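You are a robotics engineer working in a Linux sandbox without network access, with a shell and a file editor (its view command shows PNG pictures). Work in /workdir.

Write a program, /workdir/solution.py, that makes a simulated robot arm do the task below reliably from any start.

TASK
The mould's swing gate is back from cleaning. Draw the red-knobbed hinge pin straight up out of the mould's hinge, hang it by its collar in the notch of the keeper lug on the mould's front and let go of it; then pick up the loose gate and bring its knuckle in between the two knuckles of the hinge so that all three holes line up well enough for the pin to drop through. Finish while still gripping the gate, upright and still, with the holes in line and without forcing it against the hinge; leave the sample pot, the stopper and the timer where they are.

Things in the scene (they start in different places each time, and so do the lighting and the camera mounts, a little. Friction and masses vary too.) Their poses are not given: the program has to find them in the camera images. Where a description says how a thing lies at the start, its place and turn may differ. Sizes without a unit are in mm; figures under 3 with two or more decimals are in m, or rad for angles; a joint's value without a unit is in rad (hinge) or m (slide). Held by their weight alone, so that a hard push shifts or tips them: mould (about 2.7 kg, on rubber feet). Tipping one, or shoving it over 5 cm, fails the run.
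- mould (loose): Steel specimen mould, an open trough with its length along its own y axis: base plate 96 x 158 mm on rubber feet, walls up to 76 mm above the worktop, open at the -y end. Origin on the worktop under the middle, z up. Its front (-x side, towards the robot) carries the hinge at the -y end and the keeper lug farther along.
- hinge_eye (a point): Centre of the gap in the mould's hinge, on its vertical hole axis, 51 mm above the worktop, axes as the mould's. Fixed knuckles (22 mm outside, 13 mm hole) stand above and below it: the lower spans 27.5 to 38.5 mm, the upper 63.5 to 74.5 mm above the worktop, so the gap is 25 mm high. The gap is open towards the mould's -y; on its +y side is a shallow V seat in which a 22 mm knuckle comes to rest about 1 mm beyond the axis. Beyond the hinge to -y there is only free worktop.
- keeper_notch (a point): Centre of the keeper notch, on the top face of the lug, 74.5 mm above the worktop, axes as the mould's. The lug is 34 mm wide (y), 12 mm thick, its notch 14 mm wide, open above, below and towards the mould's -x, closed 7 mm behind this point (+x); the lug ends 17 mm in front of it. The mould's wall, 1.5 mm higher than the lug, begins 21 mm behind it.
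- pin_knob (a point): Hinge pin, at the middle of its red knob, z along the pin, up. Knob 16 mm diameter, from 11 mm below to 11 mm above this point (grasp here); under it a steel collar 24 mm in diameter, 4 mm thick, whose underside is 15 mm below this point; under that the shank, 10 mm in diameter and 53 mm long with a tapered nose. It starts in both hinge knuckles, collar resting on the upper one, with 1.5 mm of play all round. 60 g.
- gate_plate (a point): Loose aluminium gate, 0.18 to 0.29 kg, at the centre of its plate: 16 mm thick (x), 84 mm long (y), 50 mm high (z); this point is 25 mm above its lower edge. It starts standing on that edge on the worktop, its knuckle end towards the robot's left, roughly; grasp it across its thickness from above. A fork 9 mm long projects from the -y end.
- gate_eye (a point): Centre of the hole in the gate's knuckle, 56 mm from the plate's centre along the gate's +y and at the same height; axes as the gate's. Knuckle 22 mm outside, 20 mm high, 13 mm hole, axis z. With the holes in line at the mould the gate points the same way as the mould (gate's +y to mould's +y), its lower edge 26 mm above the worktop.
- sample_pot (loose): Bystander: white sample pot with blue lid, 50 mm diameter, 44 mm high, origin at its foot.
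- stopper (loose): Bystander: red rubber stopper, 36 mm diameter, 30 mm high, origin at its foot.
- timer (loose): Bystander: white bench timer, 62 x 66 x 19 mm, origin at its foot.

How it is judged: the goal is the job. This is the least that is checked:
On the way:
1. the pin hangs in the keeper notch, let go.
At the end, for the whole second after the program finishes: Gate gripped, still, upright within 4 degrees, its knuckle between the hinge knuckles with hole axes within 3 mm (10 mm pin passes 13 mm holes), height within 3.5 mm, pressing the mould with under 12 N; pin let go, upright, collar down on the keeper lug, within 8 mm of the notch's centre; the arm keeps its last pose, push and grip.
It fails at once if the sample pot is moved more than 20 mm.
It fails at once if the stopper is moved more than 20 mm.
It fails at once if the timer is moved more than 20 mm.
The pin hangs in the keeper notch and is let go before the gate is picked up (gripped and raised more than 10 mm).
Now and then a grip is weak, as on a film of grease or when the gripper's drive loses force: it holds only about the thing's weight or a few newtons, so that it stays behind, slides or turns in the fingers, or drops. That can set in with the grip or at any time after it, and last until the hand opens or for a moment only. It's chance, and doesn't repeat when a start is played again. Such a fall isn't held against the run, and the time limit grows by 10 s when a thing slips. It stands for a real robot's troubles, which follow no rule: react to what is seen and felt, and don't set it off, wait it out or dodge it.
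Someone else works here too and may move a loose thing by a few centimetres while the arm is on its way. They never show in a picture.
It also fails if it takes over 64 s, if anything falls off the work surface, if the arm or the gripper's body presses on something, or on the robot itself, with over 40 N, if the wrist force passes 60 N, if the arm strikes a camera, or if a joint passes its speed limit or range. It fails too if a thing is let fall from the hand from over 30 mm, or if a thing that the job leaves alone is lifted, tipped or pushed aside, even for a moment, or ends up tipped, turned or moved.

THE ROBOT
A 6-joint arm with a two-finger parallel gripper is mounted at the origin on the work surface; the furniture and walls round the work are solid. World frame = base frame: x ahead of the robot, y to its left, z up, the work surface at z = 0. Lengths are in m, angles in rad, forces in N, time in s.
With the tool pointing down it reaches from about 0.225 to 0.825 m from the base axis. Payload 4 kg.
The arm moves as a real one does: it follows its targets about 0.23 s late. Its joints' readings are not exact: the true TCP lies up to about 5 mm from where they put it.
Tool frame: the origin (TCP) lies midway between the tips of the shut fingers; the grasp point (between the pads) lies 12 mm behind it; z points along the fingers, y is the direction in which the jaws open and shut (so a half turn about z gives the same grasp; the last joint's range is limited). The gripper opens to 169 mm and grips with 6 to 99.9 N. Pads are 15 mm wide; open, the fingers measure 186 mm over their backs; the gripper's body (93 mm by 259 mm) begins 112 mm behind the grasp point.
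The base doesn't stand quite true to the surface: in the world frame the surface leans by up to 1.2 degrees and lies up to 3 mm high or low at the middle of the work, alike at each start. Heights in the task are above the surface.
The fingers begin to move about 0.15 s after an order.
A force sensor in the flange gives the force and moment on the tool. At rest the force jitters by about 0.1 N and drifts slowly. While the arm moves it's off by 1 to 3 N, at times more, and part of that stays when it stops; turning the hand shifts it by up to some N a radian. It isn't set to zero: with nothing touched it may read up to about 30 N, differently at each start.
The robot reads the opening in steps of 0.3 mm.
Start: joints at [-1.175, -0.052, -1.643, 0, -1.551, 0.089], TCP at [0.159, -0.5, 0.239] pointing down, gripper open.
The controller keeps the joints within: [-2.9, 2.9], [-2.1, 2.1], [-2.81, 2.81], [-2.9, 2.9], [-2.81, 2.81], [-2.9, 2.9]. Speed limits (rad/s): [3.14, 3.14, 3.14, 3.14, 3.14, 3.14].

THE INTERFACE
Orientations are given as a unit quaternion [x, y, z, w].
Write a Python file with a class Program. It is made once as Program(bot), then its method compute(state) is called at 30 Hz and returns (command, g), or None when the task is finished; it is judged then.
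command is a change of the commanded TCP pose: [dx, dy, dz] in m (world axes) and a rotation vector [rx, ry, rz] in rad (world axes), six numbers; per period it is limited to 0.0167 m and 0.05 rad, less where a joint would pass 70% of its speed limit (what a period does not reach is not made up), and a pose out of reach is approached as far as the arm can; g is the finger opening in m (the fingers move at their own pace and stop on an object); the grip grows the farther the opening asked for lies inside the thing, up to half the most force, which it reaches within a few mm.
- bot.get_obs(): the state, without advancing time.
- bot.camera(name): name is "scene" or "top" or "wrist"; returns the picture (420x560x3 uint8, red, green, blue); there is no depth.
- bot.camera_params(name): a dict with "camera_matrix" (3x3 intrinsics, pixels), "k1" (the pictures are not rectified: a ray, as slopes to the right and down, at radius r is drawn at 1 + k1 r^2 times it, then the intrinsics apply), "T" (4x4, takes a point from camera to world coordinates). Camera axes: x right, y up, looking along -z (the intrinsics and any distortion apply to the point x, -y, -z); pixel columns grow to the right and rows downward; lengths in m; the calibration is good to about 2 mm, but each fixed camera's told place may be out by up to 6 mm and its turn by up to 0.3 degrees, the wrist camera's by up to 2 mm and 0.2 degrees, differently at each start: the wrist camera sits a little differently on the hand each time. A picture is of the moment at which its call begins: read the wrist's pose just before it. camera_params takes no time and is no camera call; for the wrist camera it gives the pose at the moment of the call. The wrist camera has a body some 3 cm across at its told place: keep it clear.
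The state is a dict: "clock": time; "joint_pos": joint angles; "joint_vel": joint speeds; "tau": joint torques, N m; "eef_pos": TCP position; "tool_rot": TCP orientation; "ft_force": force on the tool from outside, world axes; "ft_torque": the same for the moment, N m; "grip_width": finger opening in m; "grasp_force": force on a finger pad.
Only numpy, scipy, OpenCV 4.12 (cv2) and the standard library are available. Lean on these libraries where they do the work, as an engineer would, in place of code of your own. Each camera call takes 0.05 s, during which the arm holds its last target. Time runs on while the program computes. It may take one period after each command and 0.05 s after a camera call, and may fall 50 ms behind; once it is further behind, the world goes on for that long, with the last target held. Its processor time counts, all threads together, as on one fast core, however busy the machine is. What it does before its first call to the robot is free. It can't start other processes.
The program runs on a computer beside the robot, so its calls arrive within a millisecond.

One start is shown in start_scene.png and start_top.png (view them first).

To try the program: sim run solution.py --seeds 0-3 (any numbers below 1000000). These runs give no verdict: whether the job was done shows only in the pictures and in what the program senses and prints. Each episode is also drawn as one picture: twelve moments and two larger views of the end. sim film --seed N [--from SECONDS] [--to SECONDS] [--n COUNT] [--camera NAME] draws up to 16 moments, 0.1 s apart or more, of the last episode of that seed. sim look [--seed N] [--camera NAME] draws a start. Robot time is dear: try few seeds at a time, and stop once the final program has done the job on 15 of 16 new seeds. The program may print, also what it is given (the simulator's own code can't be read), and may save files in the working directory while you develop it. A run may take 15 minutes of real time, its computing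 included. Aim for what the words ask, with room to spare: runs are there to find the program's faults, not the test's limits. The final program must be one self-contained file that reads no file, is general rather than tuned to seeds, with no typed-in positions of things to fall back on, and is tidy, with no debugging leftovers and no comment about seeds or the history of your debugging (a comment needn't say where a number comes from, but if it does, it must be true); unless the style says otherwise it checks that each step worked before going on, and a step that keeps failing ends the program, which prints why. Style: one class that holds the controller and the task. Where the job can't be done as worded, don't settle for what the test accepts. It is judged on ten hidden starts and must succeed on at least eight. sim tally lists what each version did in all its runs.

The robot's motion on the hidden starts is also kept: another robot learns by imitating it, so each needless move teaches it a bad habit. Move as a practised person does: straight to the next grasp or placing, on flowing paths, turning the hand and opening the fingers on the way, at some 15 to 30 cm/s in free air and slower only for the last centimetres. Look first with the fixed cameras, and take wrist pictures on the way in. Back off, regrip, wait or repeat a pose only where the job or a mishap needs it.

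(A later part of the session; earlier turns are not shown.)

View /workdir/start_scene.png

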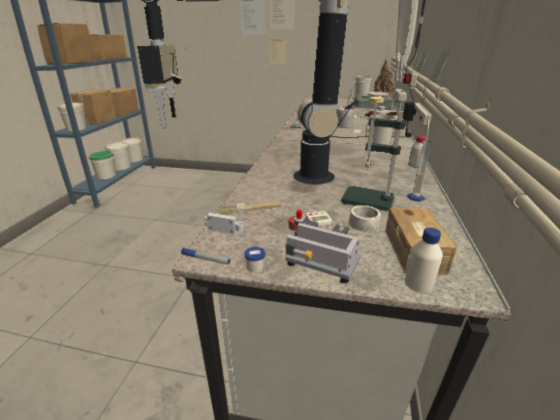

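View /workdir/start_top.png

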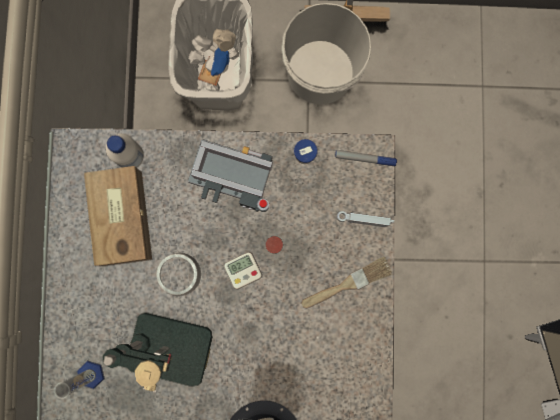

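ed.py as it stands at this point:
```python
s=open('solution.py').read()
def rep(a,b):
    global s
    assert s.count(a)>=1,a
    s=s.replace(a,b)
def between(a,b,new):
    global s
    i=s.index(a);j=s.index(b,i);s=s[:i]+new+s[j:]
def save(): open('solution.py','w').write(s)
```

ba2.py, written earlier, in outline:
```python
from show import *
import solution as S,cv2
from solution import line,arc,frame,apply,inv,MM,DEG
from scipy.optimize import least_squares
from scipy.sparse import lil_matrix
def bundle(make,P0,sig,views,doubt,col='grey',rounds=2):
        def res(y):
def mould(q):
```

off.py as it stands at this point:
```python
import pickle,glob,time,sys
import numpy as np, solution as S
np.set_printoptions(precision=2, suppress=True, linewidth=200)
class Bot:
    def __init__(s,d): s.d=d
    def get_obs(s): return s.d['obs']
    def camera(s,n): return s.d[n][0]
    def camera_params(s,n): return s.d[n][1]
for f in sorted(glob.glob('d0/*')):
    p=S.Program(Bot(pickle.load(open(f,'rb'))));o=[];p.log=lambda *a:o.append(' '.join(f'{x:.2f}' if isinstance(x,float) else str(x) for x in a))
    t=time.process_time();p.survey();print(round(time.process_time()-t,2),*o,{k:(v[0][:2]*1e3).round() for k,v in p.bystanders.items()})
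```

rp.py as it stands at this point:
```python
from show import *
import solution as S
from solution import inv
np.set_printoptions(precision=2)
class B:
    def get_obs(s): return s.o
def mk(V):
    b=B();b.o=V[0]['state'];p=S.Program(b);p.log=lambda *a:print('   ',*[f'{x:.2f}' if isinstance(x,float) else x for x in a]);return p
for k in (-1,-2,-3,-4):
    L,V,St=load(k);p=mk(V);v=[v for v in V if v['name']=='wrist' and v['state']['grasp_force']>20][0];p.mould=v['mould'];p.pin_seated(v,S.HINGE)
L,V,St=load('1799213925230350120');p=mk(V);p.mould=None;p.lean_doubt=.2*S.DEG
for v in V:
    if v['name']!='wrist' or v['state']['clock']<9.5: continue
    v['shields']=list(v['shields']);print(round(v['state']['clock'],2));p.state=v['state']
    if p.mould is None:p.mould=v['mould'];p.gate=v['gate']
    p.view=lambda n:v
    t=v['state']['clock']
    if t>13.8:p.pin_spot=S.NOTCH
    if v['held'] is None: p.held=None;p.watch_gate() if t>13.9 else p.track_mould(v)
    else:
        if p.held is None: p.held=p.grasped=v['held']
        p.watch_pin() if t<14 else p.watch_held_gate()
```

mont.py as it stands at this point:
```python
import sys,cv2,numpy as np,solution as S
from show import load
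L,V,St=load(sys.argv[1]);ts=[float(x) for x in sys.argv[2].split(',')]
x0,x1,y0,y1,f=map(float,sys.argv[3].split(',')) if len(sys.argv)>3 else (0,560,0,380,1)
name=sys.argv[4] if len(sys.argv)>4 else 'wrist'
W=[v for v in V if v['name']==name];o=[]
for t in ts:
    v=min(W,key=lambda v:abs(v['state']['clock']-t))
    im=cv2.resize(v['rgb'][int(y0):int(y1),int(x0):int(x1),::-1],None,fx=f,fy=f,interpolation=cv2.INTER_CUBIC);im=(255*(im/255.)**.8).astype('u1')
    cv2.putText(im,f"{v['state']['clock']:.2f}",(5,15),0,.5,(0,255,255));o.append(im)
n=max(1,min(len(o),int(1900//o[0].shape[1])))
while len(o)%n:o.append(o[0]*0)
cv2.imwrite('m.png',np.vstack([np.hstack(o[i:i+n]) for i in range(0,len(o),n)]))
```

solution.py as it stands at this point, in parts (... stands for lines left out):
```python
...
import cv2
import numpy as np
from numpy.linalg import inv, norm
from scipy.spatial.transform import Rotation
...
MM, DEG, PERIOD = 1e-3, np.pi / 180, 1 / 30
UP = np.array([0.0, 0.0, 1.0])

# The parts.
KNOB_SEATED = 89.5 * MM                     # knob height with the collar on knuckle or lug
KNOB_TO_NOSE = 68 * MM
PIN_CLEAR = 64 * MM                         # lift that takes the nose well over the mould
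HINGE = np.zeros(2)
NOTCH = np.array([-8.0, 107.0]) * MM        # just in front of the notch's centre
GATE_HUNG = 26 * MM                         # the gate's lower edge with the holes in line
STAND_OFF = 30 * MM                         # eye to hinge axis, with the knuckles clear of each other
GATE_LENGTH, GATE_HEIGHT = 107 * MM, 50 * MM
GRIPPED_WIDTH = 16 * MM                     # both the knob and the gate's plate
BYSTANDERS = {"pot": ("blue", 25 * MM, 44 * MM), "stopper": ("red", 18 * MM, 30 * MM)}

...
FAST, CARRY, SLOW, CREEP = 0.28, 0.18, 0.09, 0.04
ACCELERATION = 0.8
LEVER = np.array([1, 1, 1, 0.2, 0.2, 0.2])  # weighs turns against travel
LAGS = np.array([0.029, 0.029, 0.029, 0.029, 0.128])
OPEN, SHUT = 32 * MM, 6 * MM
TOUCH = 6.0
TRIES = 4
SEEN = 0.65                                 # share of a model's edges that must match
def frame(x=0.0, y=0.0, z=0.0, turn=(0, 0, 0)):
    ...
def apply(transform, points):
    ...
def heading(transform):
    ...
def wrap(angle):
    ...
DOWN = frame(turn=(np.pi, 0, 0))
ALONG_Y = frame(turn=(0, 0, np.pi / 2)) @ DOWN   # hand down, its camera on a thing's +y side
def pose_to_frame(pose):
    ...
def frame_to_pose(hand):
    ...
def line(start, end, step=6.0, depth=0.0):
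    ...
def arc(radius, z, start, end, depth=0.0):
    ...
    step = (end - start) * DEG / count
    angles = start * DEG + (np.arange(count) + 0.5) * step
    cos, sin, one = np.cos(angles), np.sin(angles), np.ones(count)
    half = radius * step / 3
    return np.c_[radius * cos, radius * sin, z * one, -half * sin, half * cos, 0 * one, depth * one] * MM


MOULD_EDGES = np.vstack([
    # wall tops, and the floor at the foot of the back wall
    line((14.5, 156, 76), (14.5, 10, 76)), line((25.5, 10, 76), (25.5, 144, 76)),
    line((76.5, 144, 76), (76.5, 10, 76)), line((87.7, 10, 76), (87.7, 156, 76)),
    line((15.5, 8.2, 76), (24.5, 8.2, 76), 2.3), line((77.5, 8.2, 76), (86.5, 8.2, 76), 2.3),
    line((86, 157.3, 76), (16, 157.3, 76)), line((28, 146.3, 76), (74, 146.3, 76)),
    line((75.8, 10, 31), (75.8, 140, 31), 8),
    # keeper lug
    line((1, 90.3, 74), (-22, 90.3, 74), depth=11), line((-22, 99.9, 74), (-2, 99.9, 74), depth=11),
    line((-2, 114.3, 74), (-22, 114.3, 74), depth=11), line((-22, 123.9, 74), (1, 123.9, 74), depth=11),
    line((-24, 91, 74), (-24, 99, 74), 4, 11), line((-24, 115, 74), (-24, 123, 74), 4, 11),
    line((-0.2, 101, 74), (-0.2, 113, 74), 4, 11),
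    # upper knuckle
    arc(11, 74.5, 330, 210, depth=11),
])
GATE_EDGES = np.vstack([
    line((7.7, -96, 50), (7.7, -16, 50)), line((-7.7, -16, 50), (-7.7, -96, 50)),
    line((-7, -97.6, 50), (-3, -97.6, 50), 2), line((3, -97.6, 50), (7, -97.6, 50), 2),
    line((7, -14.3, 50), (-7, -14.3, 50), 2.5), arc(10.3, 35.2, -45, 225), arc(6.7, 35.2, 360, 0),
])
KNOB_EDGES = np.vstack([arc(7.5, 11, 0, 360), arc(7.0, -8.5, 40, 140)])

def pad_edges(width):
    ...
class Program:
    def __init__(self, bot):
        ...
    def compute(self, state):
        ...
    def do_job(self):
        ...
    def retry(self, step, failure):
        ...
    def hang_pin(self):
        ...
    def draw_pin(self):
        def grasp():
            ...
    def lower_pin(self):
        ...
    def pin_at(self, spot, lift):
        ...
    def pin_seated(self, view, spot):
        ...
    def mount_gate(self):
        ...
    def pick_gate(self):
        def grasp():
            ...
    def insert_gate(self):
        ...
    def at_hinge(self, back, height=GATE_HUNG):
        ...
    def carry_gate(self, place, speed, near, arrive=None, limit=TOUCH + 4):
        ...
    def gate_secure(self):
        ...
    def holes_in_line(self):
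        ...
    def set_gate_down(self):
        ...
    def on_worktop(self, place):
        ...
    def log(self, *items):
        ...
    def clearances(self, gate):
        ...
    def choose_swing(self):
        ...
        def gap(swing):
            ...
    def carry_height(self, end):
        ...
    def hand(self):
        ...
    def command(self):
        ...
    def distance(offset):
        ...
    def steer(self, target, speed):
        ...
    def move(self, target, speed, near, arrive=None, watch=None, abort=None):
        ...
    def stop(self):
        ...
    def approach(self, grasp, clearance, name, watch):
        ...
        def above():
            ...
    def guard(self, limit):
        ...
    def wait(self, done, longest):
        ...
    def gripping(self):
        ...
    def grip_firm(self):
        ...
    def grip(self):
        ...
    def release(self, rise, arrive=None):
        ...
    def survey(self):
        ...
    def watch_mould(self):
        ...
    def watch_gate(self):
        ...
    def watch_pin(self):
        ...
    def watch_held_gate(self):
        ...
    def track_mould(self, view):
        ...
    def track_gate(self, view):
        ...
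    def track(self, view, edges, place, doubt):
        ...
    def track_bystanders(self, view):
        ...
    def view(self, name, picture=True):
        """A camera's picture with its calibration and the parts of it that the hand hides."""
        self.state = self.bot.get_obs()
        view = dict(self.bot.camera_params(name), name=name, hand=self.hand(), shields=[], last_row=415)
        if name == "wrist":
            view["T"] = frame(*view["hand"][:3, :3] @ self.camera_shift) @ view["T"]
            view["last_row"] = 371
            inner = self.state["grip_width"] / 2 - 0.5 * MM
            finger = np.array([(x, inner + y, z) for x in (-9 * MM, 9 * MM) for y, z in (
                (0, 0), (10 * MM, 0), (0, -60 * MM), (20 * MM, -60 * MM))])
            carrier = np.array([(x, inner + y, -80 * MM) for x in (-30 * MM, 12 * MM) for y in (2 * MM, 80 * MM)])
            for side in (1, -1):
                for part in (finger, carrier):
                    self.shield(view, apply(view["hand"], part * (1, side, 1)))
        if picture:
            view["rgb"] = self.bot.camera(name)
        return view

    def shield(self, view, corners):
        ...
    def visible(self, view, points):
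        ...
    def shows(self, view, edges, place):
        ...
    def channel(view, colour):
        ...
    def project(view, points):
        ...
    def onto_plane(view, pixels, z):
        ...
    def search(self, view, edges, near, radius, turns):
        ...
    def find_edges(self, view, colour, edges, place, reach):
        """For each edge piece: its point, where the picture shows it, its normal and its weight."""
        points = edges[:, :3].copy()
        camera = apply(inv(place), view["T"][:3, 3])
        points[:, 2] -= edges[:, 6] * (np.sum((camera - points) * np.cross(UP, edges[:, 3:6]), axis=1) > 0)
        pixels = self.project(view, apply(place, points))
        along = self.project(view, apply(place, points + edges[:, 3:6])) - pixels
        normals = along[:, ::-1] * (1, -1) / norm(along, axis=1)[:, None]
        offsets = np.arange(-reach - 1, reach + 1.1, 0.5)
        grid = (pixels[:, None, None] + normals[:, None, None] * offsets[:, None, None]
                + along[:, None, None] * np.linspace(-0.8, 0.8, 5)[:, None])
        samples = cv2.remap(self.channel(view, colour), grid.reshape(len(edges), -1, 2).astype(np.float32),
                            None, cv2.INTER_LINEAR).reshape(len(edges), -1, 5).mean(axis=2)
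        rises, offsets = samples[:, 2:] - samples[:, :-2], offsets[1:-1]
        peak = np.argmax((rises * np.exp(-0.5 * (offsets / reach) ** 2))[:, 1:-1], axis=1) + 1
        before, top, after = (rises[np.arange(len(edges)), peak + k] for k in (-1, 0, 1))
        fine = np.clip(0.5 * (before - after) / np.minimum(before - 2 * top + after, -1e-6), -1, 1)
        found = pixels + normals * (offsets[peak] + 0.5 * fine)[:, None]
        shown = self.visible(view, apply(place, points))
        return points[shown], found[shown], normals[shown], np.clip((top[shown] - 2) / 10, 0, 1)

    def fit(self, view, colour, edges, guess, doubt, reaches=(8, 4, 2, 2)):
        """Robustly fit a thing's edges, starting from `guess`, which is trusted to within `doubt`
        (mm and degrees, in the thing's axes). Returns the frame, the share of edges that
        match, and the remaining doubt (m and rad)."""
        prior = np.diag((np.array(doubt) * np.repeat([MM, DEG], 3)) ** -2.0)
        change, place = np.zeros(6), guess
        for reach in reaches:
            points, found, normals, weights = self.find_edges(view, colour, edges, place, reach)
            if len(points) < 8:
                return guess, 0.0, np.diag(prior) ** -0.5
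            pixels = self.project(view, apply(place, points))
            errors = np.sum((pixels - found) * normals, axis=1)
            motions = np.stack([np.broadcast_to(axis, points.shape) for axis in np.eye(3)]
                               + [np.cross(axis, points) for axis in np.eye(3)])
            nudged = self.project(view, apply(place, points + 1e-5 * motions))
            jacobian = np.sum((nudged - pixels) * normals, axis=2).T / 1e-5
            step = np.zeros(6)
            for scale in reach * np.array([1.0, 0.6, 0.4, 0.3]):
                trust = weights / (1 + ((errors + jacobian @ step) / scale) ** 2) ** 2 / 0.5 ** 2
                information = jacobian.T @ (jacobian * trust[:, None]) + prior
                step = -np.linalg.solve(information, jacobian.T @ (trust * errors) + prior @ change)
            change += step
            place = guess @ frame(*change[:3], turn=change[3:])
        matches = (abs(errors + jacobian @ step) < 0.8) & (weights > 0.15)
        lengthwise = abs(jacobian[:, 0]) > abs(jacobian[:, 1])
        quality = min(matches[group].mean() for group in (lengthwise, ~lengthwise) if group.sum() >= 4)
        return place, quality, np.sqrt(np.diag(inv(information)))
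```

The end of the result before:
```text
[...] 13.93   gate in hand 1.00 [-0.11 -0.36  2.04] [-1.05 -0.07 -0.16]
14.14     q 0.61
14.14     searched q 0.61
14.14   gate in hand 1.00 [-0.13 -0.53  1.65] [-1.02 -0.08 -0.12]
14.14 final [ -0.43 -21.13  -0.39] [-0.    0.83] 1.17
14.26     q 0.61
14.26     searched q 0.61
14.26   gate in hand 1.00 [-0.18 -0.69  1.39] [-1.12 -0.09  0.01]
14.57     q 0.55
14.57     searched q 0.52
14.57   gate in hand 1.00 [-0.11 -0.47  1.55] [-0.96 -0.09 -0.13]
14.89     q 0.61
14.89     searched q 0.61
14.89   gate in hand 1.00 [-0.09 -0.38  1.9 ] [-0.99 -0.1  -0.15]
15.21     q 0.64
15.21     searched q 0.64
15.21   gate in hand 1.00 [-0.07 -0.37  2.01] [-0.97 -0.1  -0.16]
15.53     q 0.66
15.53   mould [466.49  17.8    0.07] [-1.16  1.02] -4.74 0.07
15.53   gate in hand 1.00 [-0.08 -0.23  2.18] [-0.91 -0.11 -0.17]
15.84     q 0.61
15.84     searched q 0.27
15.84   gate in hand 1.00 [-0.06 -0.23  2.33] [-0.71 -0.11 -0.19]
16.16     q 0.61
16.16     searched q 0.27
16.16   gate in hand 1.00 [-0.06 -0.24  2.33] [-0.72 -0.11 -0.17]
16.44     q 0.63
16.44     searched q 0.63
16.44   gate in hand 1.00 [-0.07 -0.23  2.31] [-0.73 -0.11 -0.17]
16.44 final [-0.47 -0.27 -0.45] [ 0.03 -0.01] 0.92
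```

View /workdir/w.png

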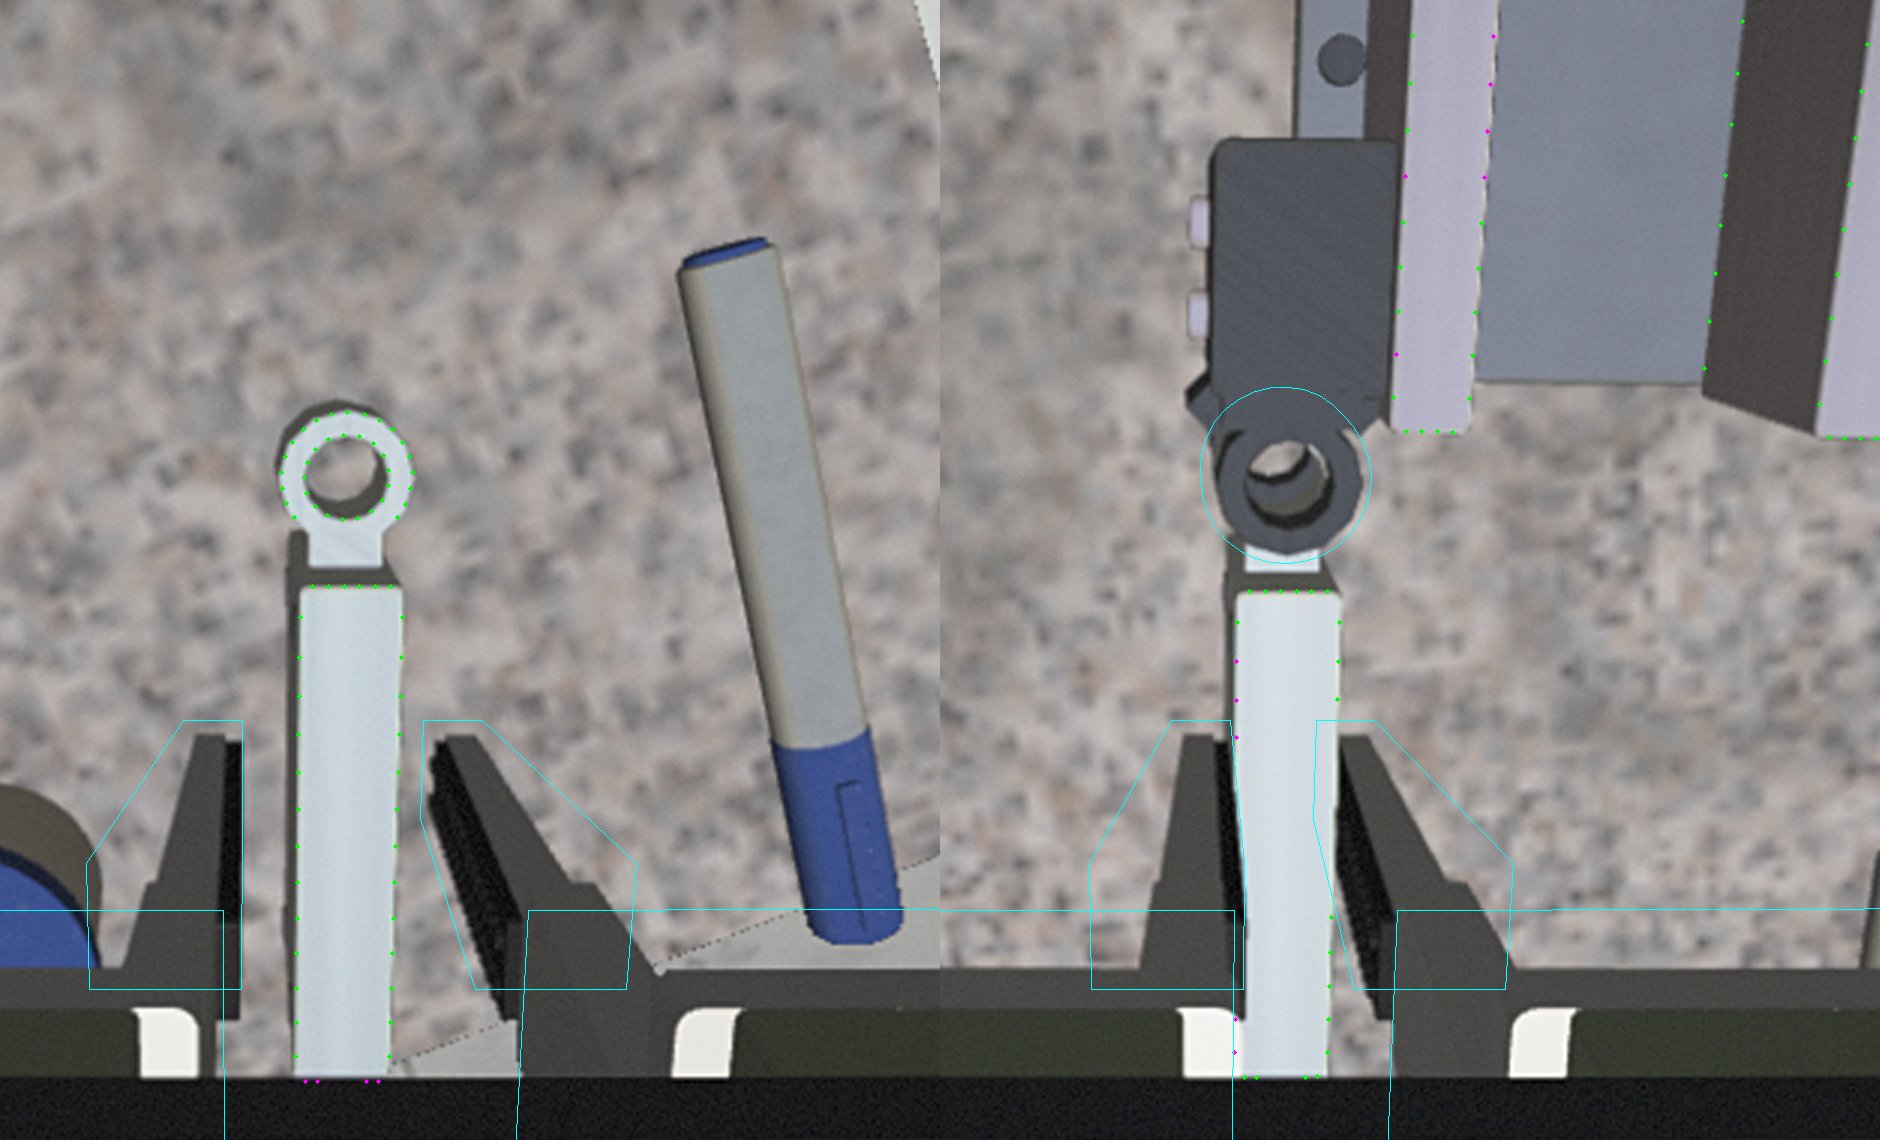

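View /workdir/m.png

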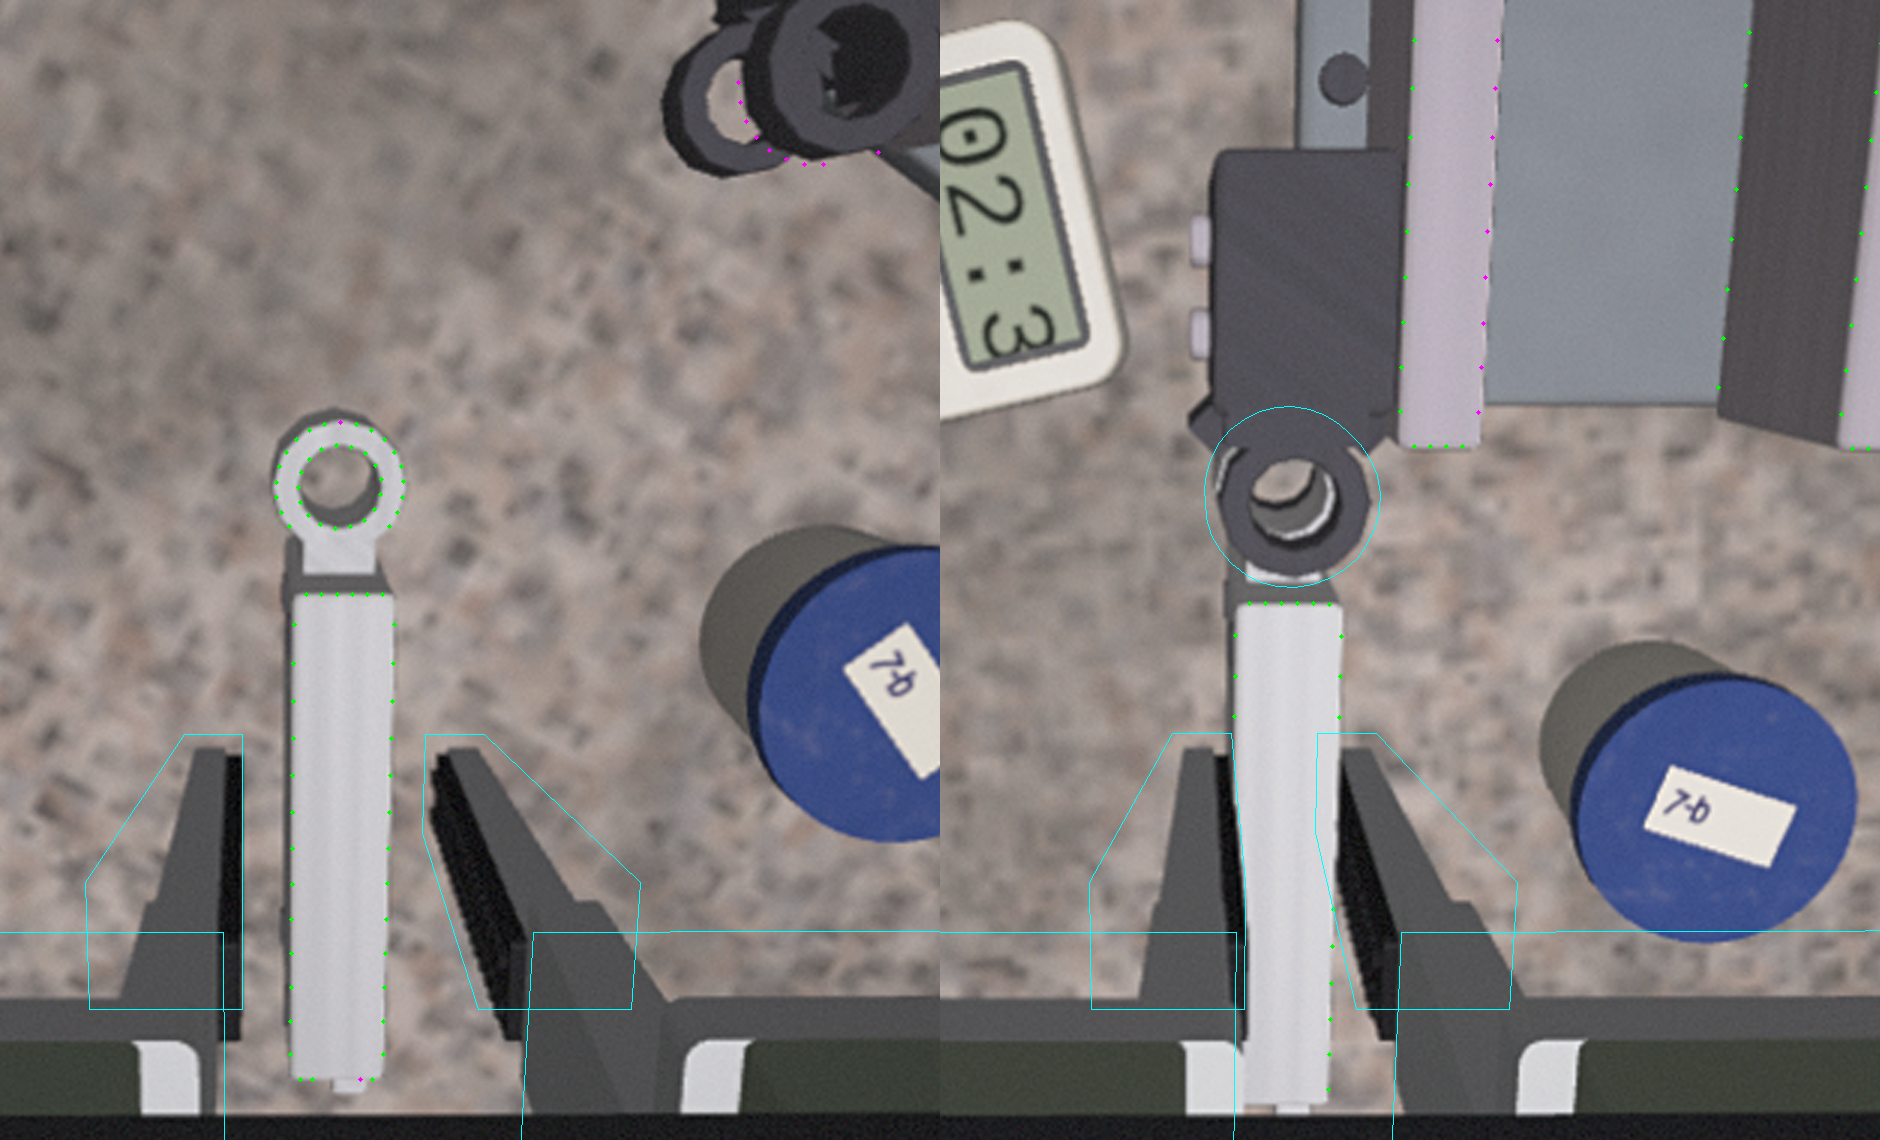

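```bash
cd /workdir; python3 - <<'E'
from ed import *
rep('''np.clip((top[shown] - 2) / 10, 0, 1)''','''np.clip(top[shown] / 25, 0, 1) ** 2''')
rep('(weights > 0.15)','(weights > 0.025)')
rep('''            view["last_row"] = 371
''','''            view["last_row"] = int(self.project(view, apply(view["hand"], (18 * MM, 0, -120 * MM)))[1])
''')
save()
E
cat > ba3.py <<'E'
from ba2 import *
IDS=['1799213925230350120','1799214370304630518','1799214370351044022','1799214437832137827','1799214437666924776','1799214437814171746','1799214437665080350']
def fix(v):
    v['last_row']=int(p.project(v,apply(v['hand'],(.018,0,-.12)))[1]);v['shields']=v['shields'][:4];return v
def mould(q):
    g=q.get;lz=74
    K=arc(11,74.5,330,210,11);K[:,:2]*=q['kr']/11;K[:,0]+=q['kx']*MM;K[:,1]+=q['ky']*MM
    return np.vstack([line((g('fo'),156,76),(g('fo'),10,76)),line((g('bi'),144,76),(g('bi'),10,76)),
    line((15.5,g('fe'),76),(24.5,g('fe'),76),3),line((77.5,g('fe'),76),(86.5,g('fe'),76),3),line((86,g('eo'),76),(16,g('eo'),76)),line((28,g('ei'),76),(74,g('ei'),76)),
    line((1,g('l0'),lz),(-22,g('l0'),lz),depth=11),line((-22,g('l1'),lz),(-2,g('l1'),lz),depth=11),line((-2,g('l2'),lz),(-22,g('l2'),lz),depth=11),line((-22,g('l3'),lz),(1,g('l3'),lz),depth=11),
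    line((g('t'),91,lz),(g('t'),99,lz),4,11),line((g('t'),115,lz),(g('t'),123,lz),4,11),line((g('nb'),101,lz),(g('nb'),113,lz),4,11),
    line((75.8,10,g('zf')),(75.8,140,g('zf')),8),line((-10,g('be'),lz),(3,g('be'),lz),2.5,46),line((76,g('ve'),72),(76,g('ve'),35),9),K])
if __name__=='__main__':
    mv=[];tag=[]
    for k in IDS[1:]:
        L,V,St=load(k);W=[fix(v) for v in V if v['name']=='wrist']
        print([ (np.argmax(v['rgb'][345:,100].max(1)<25)+345,v['last_row']) for v in W[:1]])
        W=[v for v in W[3:] if p.shows(v,S.MOULD_EDGES,v['mould']) and v['state']['clock']<16.5]
        for v in W[::2]: mv.append((v,v['mould']));tag.append(k[-4:])
    Ts,E=bundle(mould,dict(fo=14.5,bi=76.5,fe=8.2,eo=157.3,ei=146.3,l0=90.3,l1=99.9,l2=114.3,l3=123.9,t=-24,nb=-.2,zf=31,be=48,ve=8,kr=11,kx=0,ky=0),dict(zf=5,fo=.01,bi=.01,l0=.1,l3=.1),mv,np.array((3,3,3,.5,.5,1)))
    for (v,_),T,k in zip(mv,Ts,tag): print(k,f"{v['state']['clock']:.2f}",v['hand'][:3,3]/MM,T[:3,3]/MM,T[:2,2]/DEG)
E
python3 ba3.py
```

```text
[(np.int64(345), 359)]
[(np.int64(374), 359)]
[(np.int64(345), 359)]
[(np.int64(345), 359)]
[(np.int64(364), 359)]
[(np.int64(345), 359)]
{'fo': 14.5, 'bi': 76.49, 'fe': 7.95, 'eo': 157.43, 'ei': 145.79, 'l0': 90.14, 'l1': 100.07, 'l2': 114.42, 'l3': 124.1, 't': -23.82, 'nb': 0.23, 'zf': 31.67, 'be': 47.44, 've': 8.39, 'kr': 10.88, 'kx': 0.37, 'ky': -0.42} med 0.06755331991949284
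0518 3.77 [514.42  19.57 115.93] [516.64  21.36   1.42] [-1.02  0.47]
0518 4.58 [515.26  22.49  84.86] [516.58  21.34   1.33] [-1.08  0.53]
0518 4.91 [515.27  22.47  85.14] [516.52  21.23   1.63] [-1.06  0.63]
0518 5.54 [513.68  24.07 140.16] [516.87  21.35   1.43] [-1.1   0.51]
0518 6.17 [492.65  79.41 147.16] [517.09  21.39   1.44] [-1.15  0.52]
0518 6.81 [478.94 122.4  145.81] [517.04  21.49   1.85] [-1.11  0.53]
0518 7.44 [478.86 124.15 117.  ] [516.75  21.49   2.13] [-1.07  0.57]
0518 8.07 [479.11 125.09  84.38] [516.58  21.7    1.93] [-0.99  0.46]
0518 8.79 [477.25 123.39  91.22] [516.65  21.54   2.02] [-1.02  0.54]
0518 9.36 [484.29  91.32 121.15] [517.    21.3    1.44] [-1.08  0.55]
0518 9.99 [495.71 -43.72 120.86] [516.33  19.99   2.05] [-1.09  1.22]
0518 14.09 [515.28 -45.64  48.42] [515.91  20.38   1.48] [-1.08  0.94]
0518 14.69 [515.64 -31.1   49.7 ] [516.29  20.44   1.21] [-1.24  1.05]
4022 3.77 [452.67  19.84 129.53] [458.24  27.21   0.21] [-1.25  0.69]
4022 4.41 [455.39  27.29  91.71] [457.86  27.2    0.33] [-1.18  0.72]
4022 4.94 [456.57  28.95  83.96] [457.83  27.13   0.46] [-1.19  0.74]
4022 5.54 [455.93  29.65 111.86] [458.16  27.18   0.74] [-1.25  0.72]
4022 6.17 [458.54  47.89 148.46] [458.48  27.73   0.36] [-1.26  0.54]
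4022 6.81 [472.58 125.56 146.06] [458.26  27.99  -0.01] [-1.22  0.27]
4022 7.44 [474.93 135.56 138.26] [457.72  27.45   0.86] [-1.06  0.73]
4022 8.07 [474.35 137.02  91.65] [457.3   27.55   0.79] [-1.04  0.67]
4022 8.88 [474.43 134.7   82.49] [457.2   27.41   0.96] [-1.02  0.61]
4022 9.26 [474.96 134.08 106.84] [457.44  27.41   1.25] [-1.06  0.68]
4022 9.89 [468.08  25.87 124.08] [458.18  26.33   0.29] [-1.27  0.69]
4022 10.53 [460.49 -71.73  87.6 ] [457.92  25.44  -0.25] [-1.24  1.03]
4022 13.11 [436.83 -56.02  52.86] [457.42  26.08   0.42] [-1.1   1.03]
4022 13.74 [438.63 -42.49  49.82] [457.08  25.92   1.18] [-0.84  1.6 ]
4022 14.38 [443.85 -25.06  50.69] [457.35  26.45   0.76] [-1.01  1.16]
4022 14.54 [443.78 -24.47  50.59] [457.41  26.53   0.59] [-1.06  1.07]
7827 3.65 [521.21  31.83 121.78] [524.65  35.52   1.56] [-1.02  0.68]
7827 4.28 [522.45  35.65  88.3 ] [524.49  35.49   1.64] [-1.02  0.81]
7827 4.68 [523.13  37.43  85.04] [524.56  35.65   1.35] [-1.04  0.66]
7827 5.28 [522.02  37.81 112.54] [524.65  35.57   1.59] [-1.03  0.69]
7827 5.92 [519.8   56.28 148.32] [524.9   35.66   1.27] [-1.06  0.51]
7827 6.55 [510.22 134.17 146.8 ] [524.68  35.53   1.94] [-1.04  0.77]
7827 7.18 [509.65 144.66 141.77] [524.63  35.62   2.01] [-0.98  0.67]
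7827 7.82 [509.37 146.42  94.91] [524.35  35.9    1.97] [-0.92  0.58]
7827 8.65 [509.88 144.85  84.64] [524.37  35.87   1.85] [-0.94  0.59]
7827 9.00 [510.2  144.16 106.06] [524.45  35.8    1.91] [-0.96  0.6 ]
7827 9.63 [492.28  45.71 123.81] [524.66  35.56   1.49] [-0.93  0.67]
7827 14.08 [525.15 -53.91  55.59] [524.04  34.01   1.28] [-0.95  1.2 ]
7827 14.72 [528.23 -44.41  51.98] [524.23  33.96   1.41] [-1.03  1.46]
7827 15.35 [526.47 -22.45  50.67] [524.18  34.68   1.49] [-0.99  1.24]
7827 15.98 [526.07 -17.16  50.9 ] [524.2   34.92   1.36] [-1.    1.01]
4776 3.40 [445.34 -43.12 119.04] [454.62 -44.8    0.82] [-1.12  0.75]
4776 4.03 [452.37 -43.84  88.83] [454.42 -44.73   0.89] [-1.07  0.79]
4776 4.43 [452.98 -42.98  85.51] [454.27 -44.94   1.21] [-1.    1.03]
4776 5.03 [452.05 -42.42 113.06] [454.58 -44.79   0.85] [-1.1   0.76]
4776 5.67 [454.95 -24.68 149.5 ] [454.82 -44.81   0.85] [-1.15  0.84]
4776 6.30 [469.84  52.6  147.  ] [454.53 -44.73   1.88] [-0.97  0.93]
4776 6.93 [473.57  64.14 139.13] [454.47 -44.79   1.89] [-0.99  0.96]
4776 7.57 [472.02  63.72  92.74] [454.38 -44.35   1.52] [-0.94  0.7 ]
4776 8.47 [470.37  62.65  84.73] [454.32 -44.57   1.44] [-0.94  0.81]
4776 8.82 [472.67  62.84 107.55] [454.48 -44.42   1.53] [-0.98  0.76]
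4776 9.45 [496.87 -33.11 126.67] [454.98 -45.26   0.08] [-1.35  0.93]
4776 10.08 [ 528.84 -151.55  106.54] [453.96 -45.73   0.23] [-0.84  0.71]
4776 13.90 [ 425.65 -123.43   81.87] [453.93 -46.41   0.38] [-1.    1.57]
4776 14.53 [ 419.99 -121.59   56.48] [453.78 -45.85   0.41] [-0.98  1.23]
4776 15.17 [ 424.13 -109.73   51.49] [453.34 -45.63   1.54] [-0.71  1.45]
4776 15.80 [431.62 -94.04  53.23] [453.76 -45.29   1.09] [-0.89  1.29]
4776 16.37 [431.89 -93.65  52.64] [453.78 -45.25   1.07] [-0.9   1.25]
1746 3.30 [471.28 -37.89 123.69] [476.79 -34.09   1.18] [-1.24  0.76]
1746 3.93 [474.31 -33.78  90.23] [476.57 -34.14   1.25] [-1.17  0.93]
1746 4.37 [474.92 -32.44  85.98] [476.63 -34.02   0.93] [-1.21  0.75]
1746 4.97 [473.57 -31.73 113.78] [476.77 -34.06   1.14] [-1.21  0.8 ]
1746 5.60 [474.68 -13.5  149.27] [477.07 -34.08   0.8 ] [-1.3   0.73]
1746 6.23 [480.78  64.49 147.  ] [476.59 -33.91   1.82] [-1.19  0.92]
1746 6.87 [480.99  75.96 138.91] [476.32 -33.97   2.35] [-1.12  0.97]
1746 7.50 [480.76  75.99  92.75] [476.22 -33.59   1.6 ] [-1.08  0.72]
1746 8.33 [479.78  75.74  85.38] [476.22 -33.76   1.49] [-1.09  0.71]
1746 8.72 [481.47  74.24 110.02] [476.3  -33.82   1.7 ] [-1.12  0.8 ]
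1746 9.35 [490.23 -33.04 127.36] [477.02 -34.19   0.89] [-1.34  0.91]
1746 13.58 [ 467.62 -121.43   85.6 ] [476.79 -35.75   0.39] [-1.27  1.45]
1746 14.22 [ 465.6  -116.55   58.45] [476.38 -35.76   0.72] [-1.08  1.59]
1746 14.85 [ 467.07 -103.96   54.19] [476.28 -35.14   0.91] [-1.07  1.32]
1746 15.48 [469.13 -87.71  55.  ] [476.21 -34.49   1.07] [-1.07  1.06]
1746 15.92 [468.8  -85.64  54.86] [476.25 -34.36   0.97] [-1.09  0.99]
0350 3.48 [458.82  10.6  132.2 ] [466.86  18.03   0.89] [-1.14  0.71]
0350 4.11 [464.58  18.46  93.61] [466.76  18.15   0.8 ] [-1.13  0.78]
0350 4.64 [465.11  19.8   85.26] [466.71  18.14   0.81] [-1.12  0.84]
0350 5.24 [464.12  20.57 112.85] [466.87  18.07   0.88] [-1.15  0.82]
0350 5.88 [463.7   38.58 148.99] [467.24  18.09   0.24] [-1.25  0.61]
0350 6.51 [465.37 116.94 146.9 ] [467.    18.39   1.  ] [-1.13  0.73]
0350 7.14 [466.52 128.53 138.67] [466.8   18.27   1.73] [-1.02  0.83]
0350 7.78 [465.01 128.9   92.45] [466.55  18.49   1.41] [-1.02  0.74]
0350 8.61 [465.04 126.79  83.81] [466.59  18.44   1.28] [-1.    0.71]
0350 8.99 [465.92 126.27 108.18] [466.69  18.32   1.37] [-1.04  0.81]
0350 9.62 [465.87  18.36 125.77] [467.01  18.     0.61] [-1.15  0.88]
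0350 10.26 [464.63 -88.85  95.39] [466.65  16.96   0.04] [-0.97  0.98]
0350 13.29 [460.67 -67.61  51.64] [466.24  16.51   0.59] [-1.01  1.31]
0350 13.93 [460.48 -58.41  47.13] [466.3   16.41   0.59] [-1.04  1.55]
0350 14.26 [461.47 -54.36  47.43] [466.09  17.44   0.61] [-1.02  1.36]
0350 14.89 [460.37 -61.96  46.52] [466.18  17.76   0.17] [-1.08  1.14]
0350 15.53 [462.71 -52.06  47.99] [466.08  17.58   0.61] [-1.05  1.46]
0350 16.16 [461.13 -34.98  47.61] [465.91  18.22   0.83] [-0.99  1.2 ]
```

```bash
cd /workdir; python3 - <<'E'
from ed import *
between('MOULD_EDGES = ','GATE_EDGES = ','''MOULD_EDGES = np.vstack([
    # wall tops where they border on something dark, and their ends
    line((14.3, 156, 76), (14.3, 10, 76)), line((76.3, 144, 76), (76.3, 10, 76)),
    line((15.5, 8.2, 76), (24.5, 8.2, 76), 3), line((77.5, 8.2, 76), (86.5, 8.2, 76), 3),
    line((86, 157.7, 76), (16, 157.7, 76), 9), line((28, 146.1, 76), (74, 146.1, 76), 9),
    # foot and end of the back wall's inner face
    line((75.6, 10, 31.7), (75.6, 140, 31.7), 8), line((75.8, 8.6, 72), (75.8, 8.6, 35), 9),
    # keeper lug
    line((1, 90.4, 74), (-22, 90.4, 74), depth=11), line((-22, 100.3, 74), (-2, 100.3, 74), depth=11),
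    line((-2, 114.6, 74), (-22, 114.6, 74), depth=11), line((-22, 124.3, 74), (1, 124.3, 74), depth=11),
    line((-24, 91, 74), (-24, 99, 74), 4, 11), line((-24, 115, 74), (-24, 123, 74), 4, 11),
    line((0, 101, 74), (0, 113, 74), 4, 11),
    # hinge block and upper knuckle
    line((-10, 47.7, 74), (3, 47.7, 74), 2.5, 46), arc(10.9, 74.5, 330, 210, depth=11),
])
''')
rep('[-8.0, 107.0]','[-8.0, 107.3]')
save()
E
python3 off.py | cut -c1-100
cat > zc.py <<'E'
from ba3 import *
def hand(s): return frame(*s['eef_pos'],turn=S.Rotation.from_quat(s['tool_rot']).as_rotvec())
for k in sys.argv[1:]:
    L,V,St=load(k);W=[fix(v) for v in V if v['name']=='wrist']
    tg=float([l for l in L if 'gate held' in l][0].split()[0]);tf=float([l for l in L if 'final' in l][-1].split()[0])
    class B:
        def get_obs(s): return V[0]['state']
    q=S.Program(B());q.mould=W[3]['mould'];gz=[]
    for v in W[2:]:
        t=v['state']['clock'];q.state=v['state']
        if t>tf: break
        if t>8: q.pin_spot=S.NOTCH
        q.track_mould(v)
        if 9.5<t<tg-.1 and q.shows(v,S.GATE_EDGES,v['gate']):
            T,ql,sp=q.fit(v,'grey',S.GATE_EDGES,q.on_worktop(v['gate']),(4,4,4,.05,.05,2));gz.append((T[2,3]/MM,sp[2]/MM,ql));G=T
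        if abs(t-tg)<.02: H=v['hand'];M0=q.mould
    eye=apply(inv(H),G[:3,3]);S2=[s for s in St if s['clock']>tf+.3];f=np.array([s['ft_force'][2] for s in S2]);z=np.array([apply(hand(s),eye)[2] for s in S2])-G[2,3]
    f-=np.median(f);up=z[f<-2.5].mean()/MM;dn=z[f>2.5].mean()/MM
    pl=(q.mould[2,3]-q.on_worktop(G)[2,3])/MM+26
    print(k[-4:],'touch up %.1f down %.1f mid %.1f | plane %.1f'%(up,dn,(up+dn)/2,pl),'vision %.1f'%(q.mould[2,3]/MM-np.median([g[0] for g in gz])+26),'lean',q.mould[:2,2]/DEG,'d',(G[:2,3]-q.mould[:2,3])/MM,np.array(gz).T)
E
python3 zc.py 1799214437832137827 1799214437666924776 1799214437814171746 1799214437665080350
```

```text
0.88 mould 0.82 [425.26   4.35  -0.  ] -16.88 gate 0.92 [461.94 -86.54   0.  ] -30.69 camera 1.00 [ 
1.02 mould 0.80 [508.06  29.72  -0.  ] 15.36 gate 1.00 [491.68 -61.8   -0.  ] 13.72 camera 1.00 [ 0.
0.91 mould 0.80 [458.31  30.39   0.  ] -14.10 gate 0.96 [450.83 -22.99  -0.  ] -7.82 camera 1.00 [ 1
1.0 mould 0.78 [520.37  32.65  -0.  ] 2.86 gate 0.96 [ 468.76 -158.19   -0.  ] -6.75 camera 1.00 [-0
1.11 mould 0.82 [445.24 -38.7   -0.  ] -14.76 gate 1.00 [ 540.93 -125.28   -0.  ] -5.81 camera 1.00 
0.96 mould 0.84 [471.59 -32.03  -0.  ] -7.68 gate 0.96 [ 527.04 -146.65    0.  ] -23.53 camera 1.00 
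0.89 mould 0.76 [461.36  18.46  -0.  ] -4.11 gate 0.96 [438.28 -61.87   0.  ] 28.96 camera 1.00 [-0.
1.02 mould 0.78 [476.58  46.92  -0.  ] -9.26 gate 0.96 [ 445.48 -165.5     0.  ] -27.91 camera 1.00 
1.11 mould 0.86 [513.89  23.68   0.  ] 9.87 gate 0.92 [500.44 -44.21   0.  ] -10.18 camera 1.00 [0.1
1.13 mould 0.84 [546.98 -20.73   0.  ] 9.43 gate 0.92 [515.48 -89.21   0.  ] -13.22 camera 1.00 [-0.
1.12 mould 0.82 [449.96  41.74  -0.  ] -12.24 gate 0.96 [ 414.78 -127.98   -0.  ] -12.65 camera 1.00
1.18 mould 0.86 [414.78 -60.77  -0.  ] -16.17 gate 0.96 [ 403.15 -144.11   -0.  ] -10.95 camera 1.00
1.03 mould 0.80 [502.57  66.89  -0.  ] -11.31 gate 0.96 [595.68   2.39   0.  ] 14.36 camera 1.00 [-0
1.01 mould 0.88 [509.7  -60.19   0.  ] -8.28 gate 1.00 [ 468.55 -153.57   -0.  ] 11.18 camera 1.00 [
1.04 mould 0.80 [478.29  54.68  -0.  ] 12.56 gate 0.92 [564.51 -64.59  -0.  ] -22.39 camera 1.00 [ 0
1.05 mould 0.84 [437.55 -26.64  -0.  ] -15.64 gate 0.96 [ 437.55 -122.11    0.  ] 24.14 camera 1.00 
1.04 mould 0.82 [501.13 -29.27   0.  ] -5.34 gate 1.00 [458.92 -86.16  -0.  ] 18.82 camera 1.00 [0.8
1.05 mould 0.90 [503.61 -75.71  -0.  ] -4.56 gate 0.96 [ 517.2  -146.71   -0.  ] 3.75 camera 1.00 [-
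1.03 mould 0.76 [483.33  56.55  -0.  ] -14.55 gate 0.96 [ 409.47 -114.26   -0.  ] 21.14 camera 1.00 
0.78 mould 0.76 [494.5   74.92  -0.  ] -15.10 gate 1.00 [ 499.24 -107.22   -0.  ] 2.52 camera 1.00 [
7827 touch up 29.1 down 23.4 mid 26.2 | plane 25.0 vision 26.9 lean [-0.93  0.69] d [ -65.2 -169.7] [[1.07 0.18 0.56 0.48 0.53 0.7 ]
 [1.5  0.7  0.55 0.48 0.51 0.71]
 [0.97 1.   1.   0.96 0.96 1.  ]]
4776 touch up 27.6 down 22.1 mid 24.8 | plane 23.0 vision 24.6 lean [-1.01  0.85] d [ 95.57 -87.76] [[3.9  2.38 2.08 2.17 2.47 1.83]
 [3.75 0.63 0.49 0.43 0.43 0.73]
 [0.09 1.   1.   0.96 0.96 1.  ]]
1746 touch up 28.0 down 26.7 mid 27.3 | plane 23.3 vision 24.8 lean [-1.13  0.82] d [  55.03 -115.58] [[2.57 2.22 2.09 2.13 2.09]
 [0.66 0.56 0.56 0.56 0.78]
 [1.   1.   0.96 1.   1.  ]]
0350 touch up 24.6 down 23.4 mid 24.0 | plane 25.4 vision 26.1 lean [-1.07  0.77] d [-23.92 -81.34] [[ 0.3  -0.2   0.19  0.08  0.25]
 [ 0.78  0.76  0.56  0.42  0.36]
 [ 0.95  0.94  0.96  0.96  0.96]]
```

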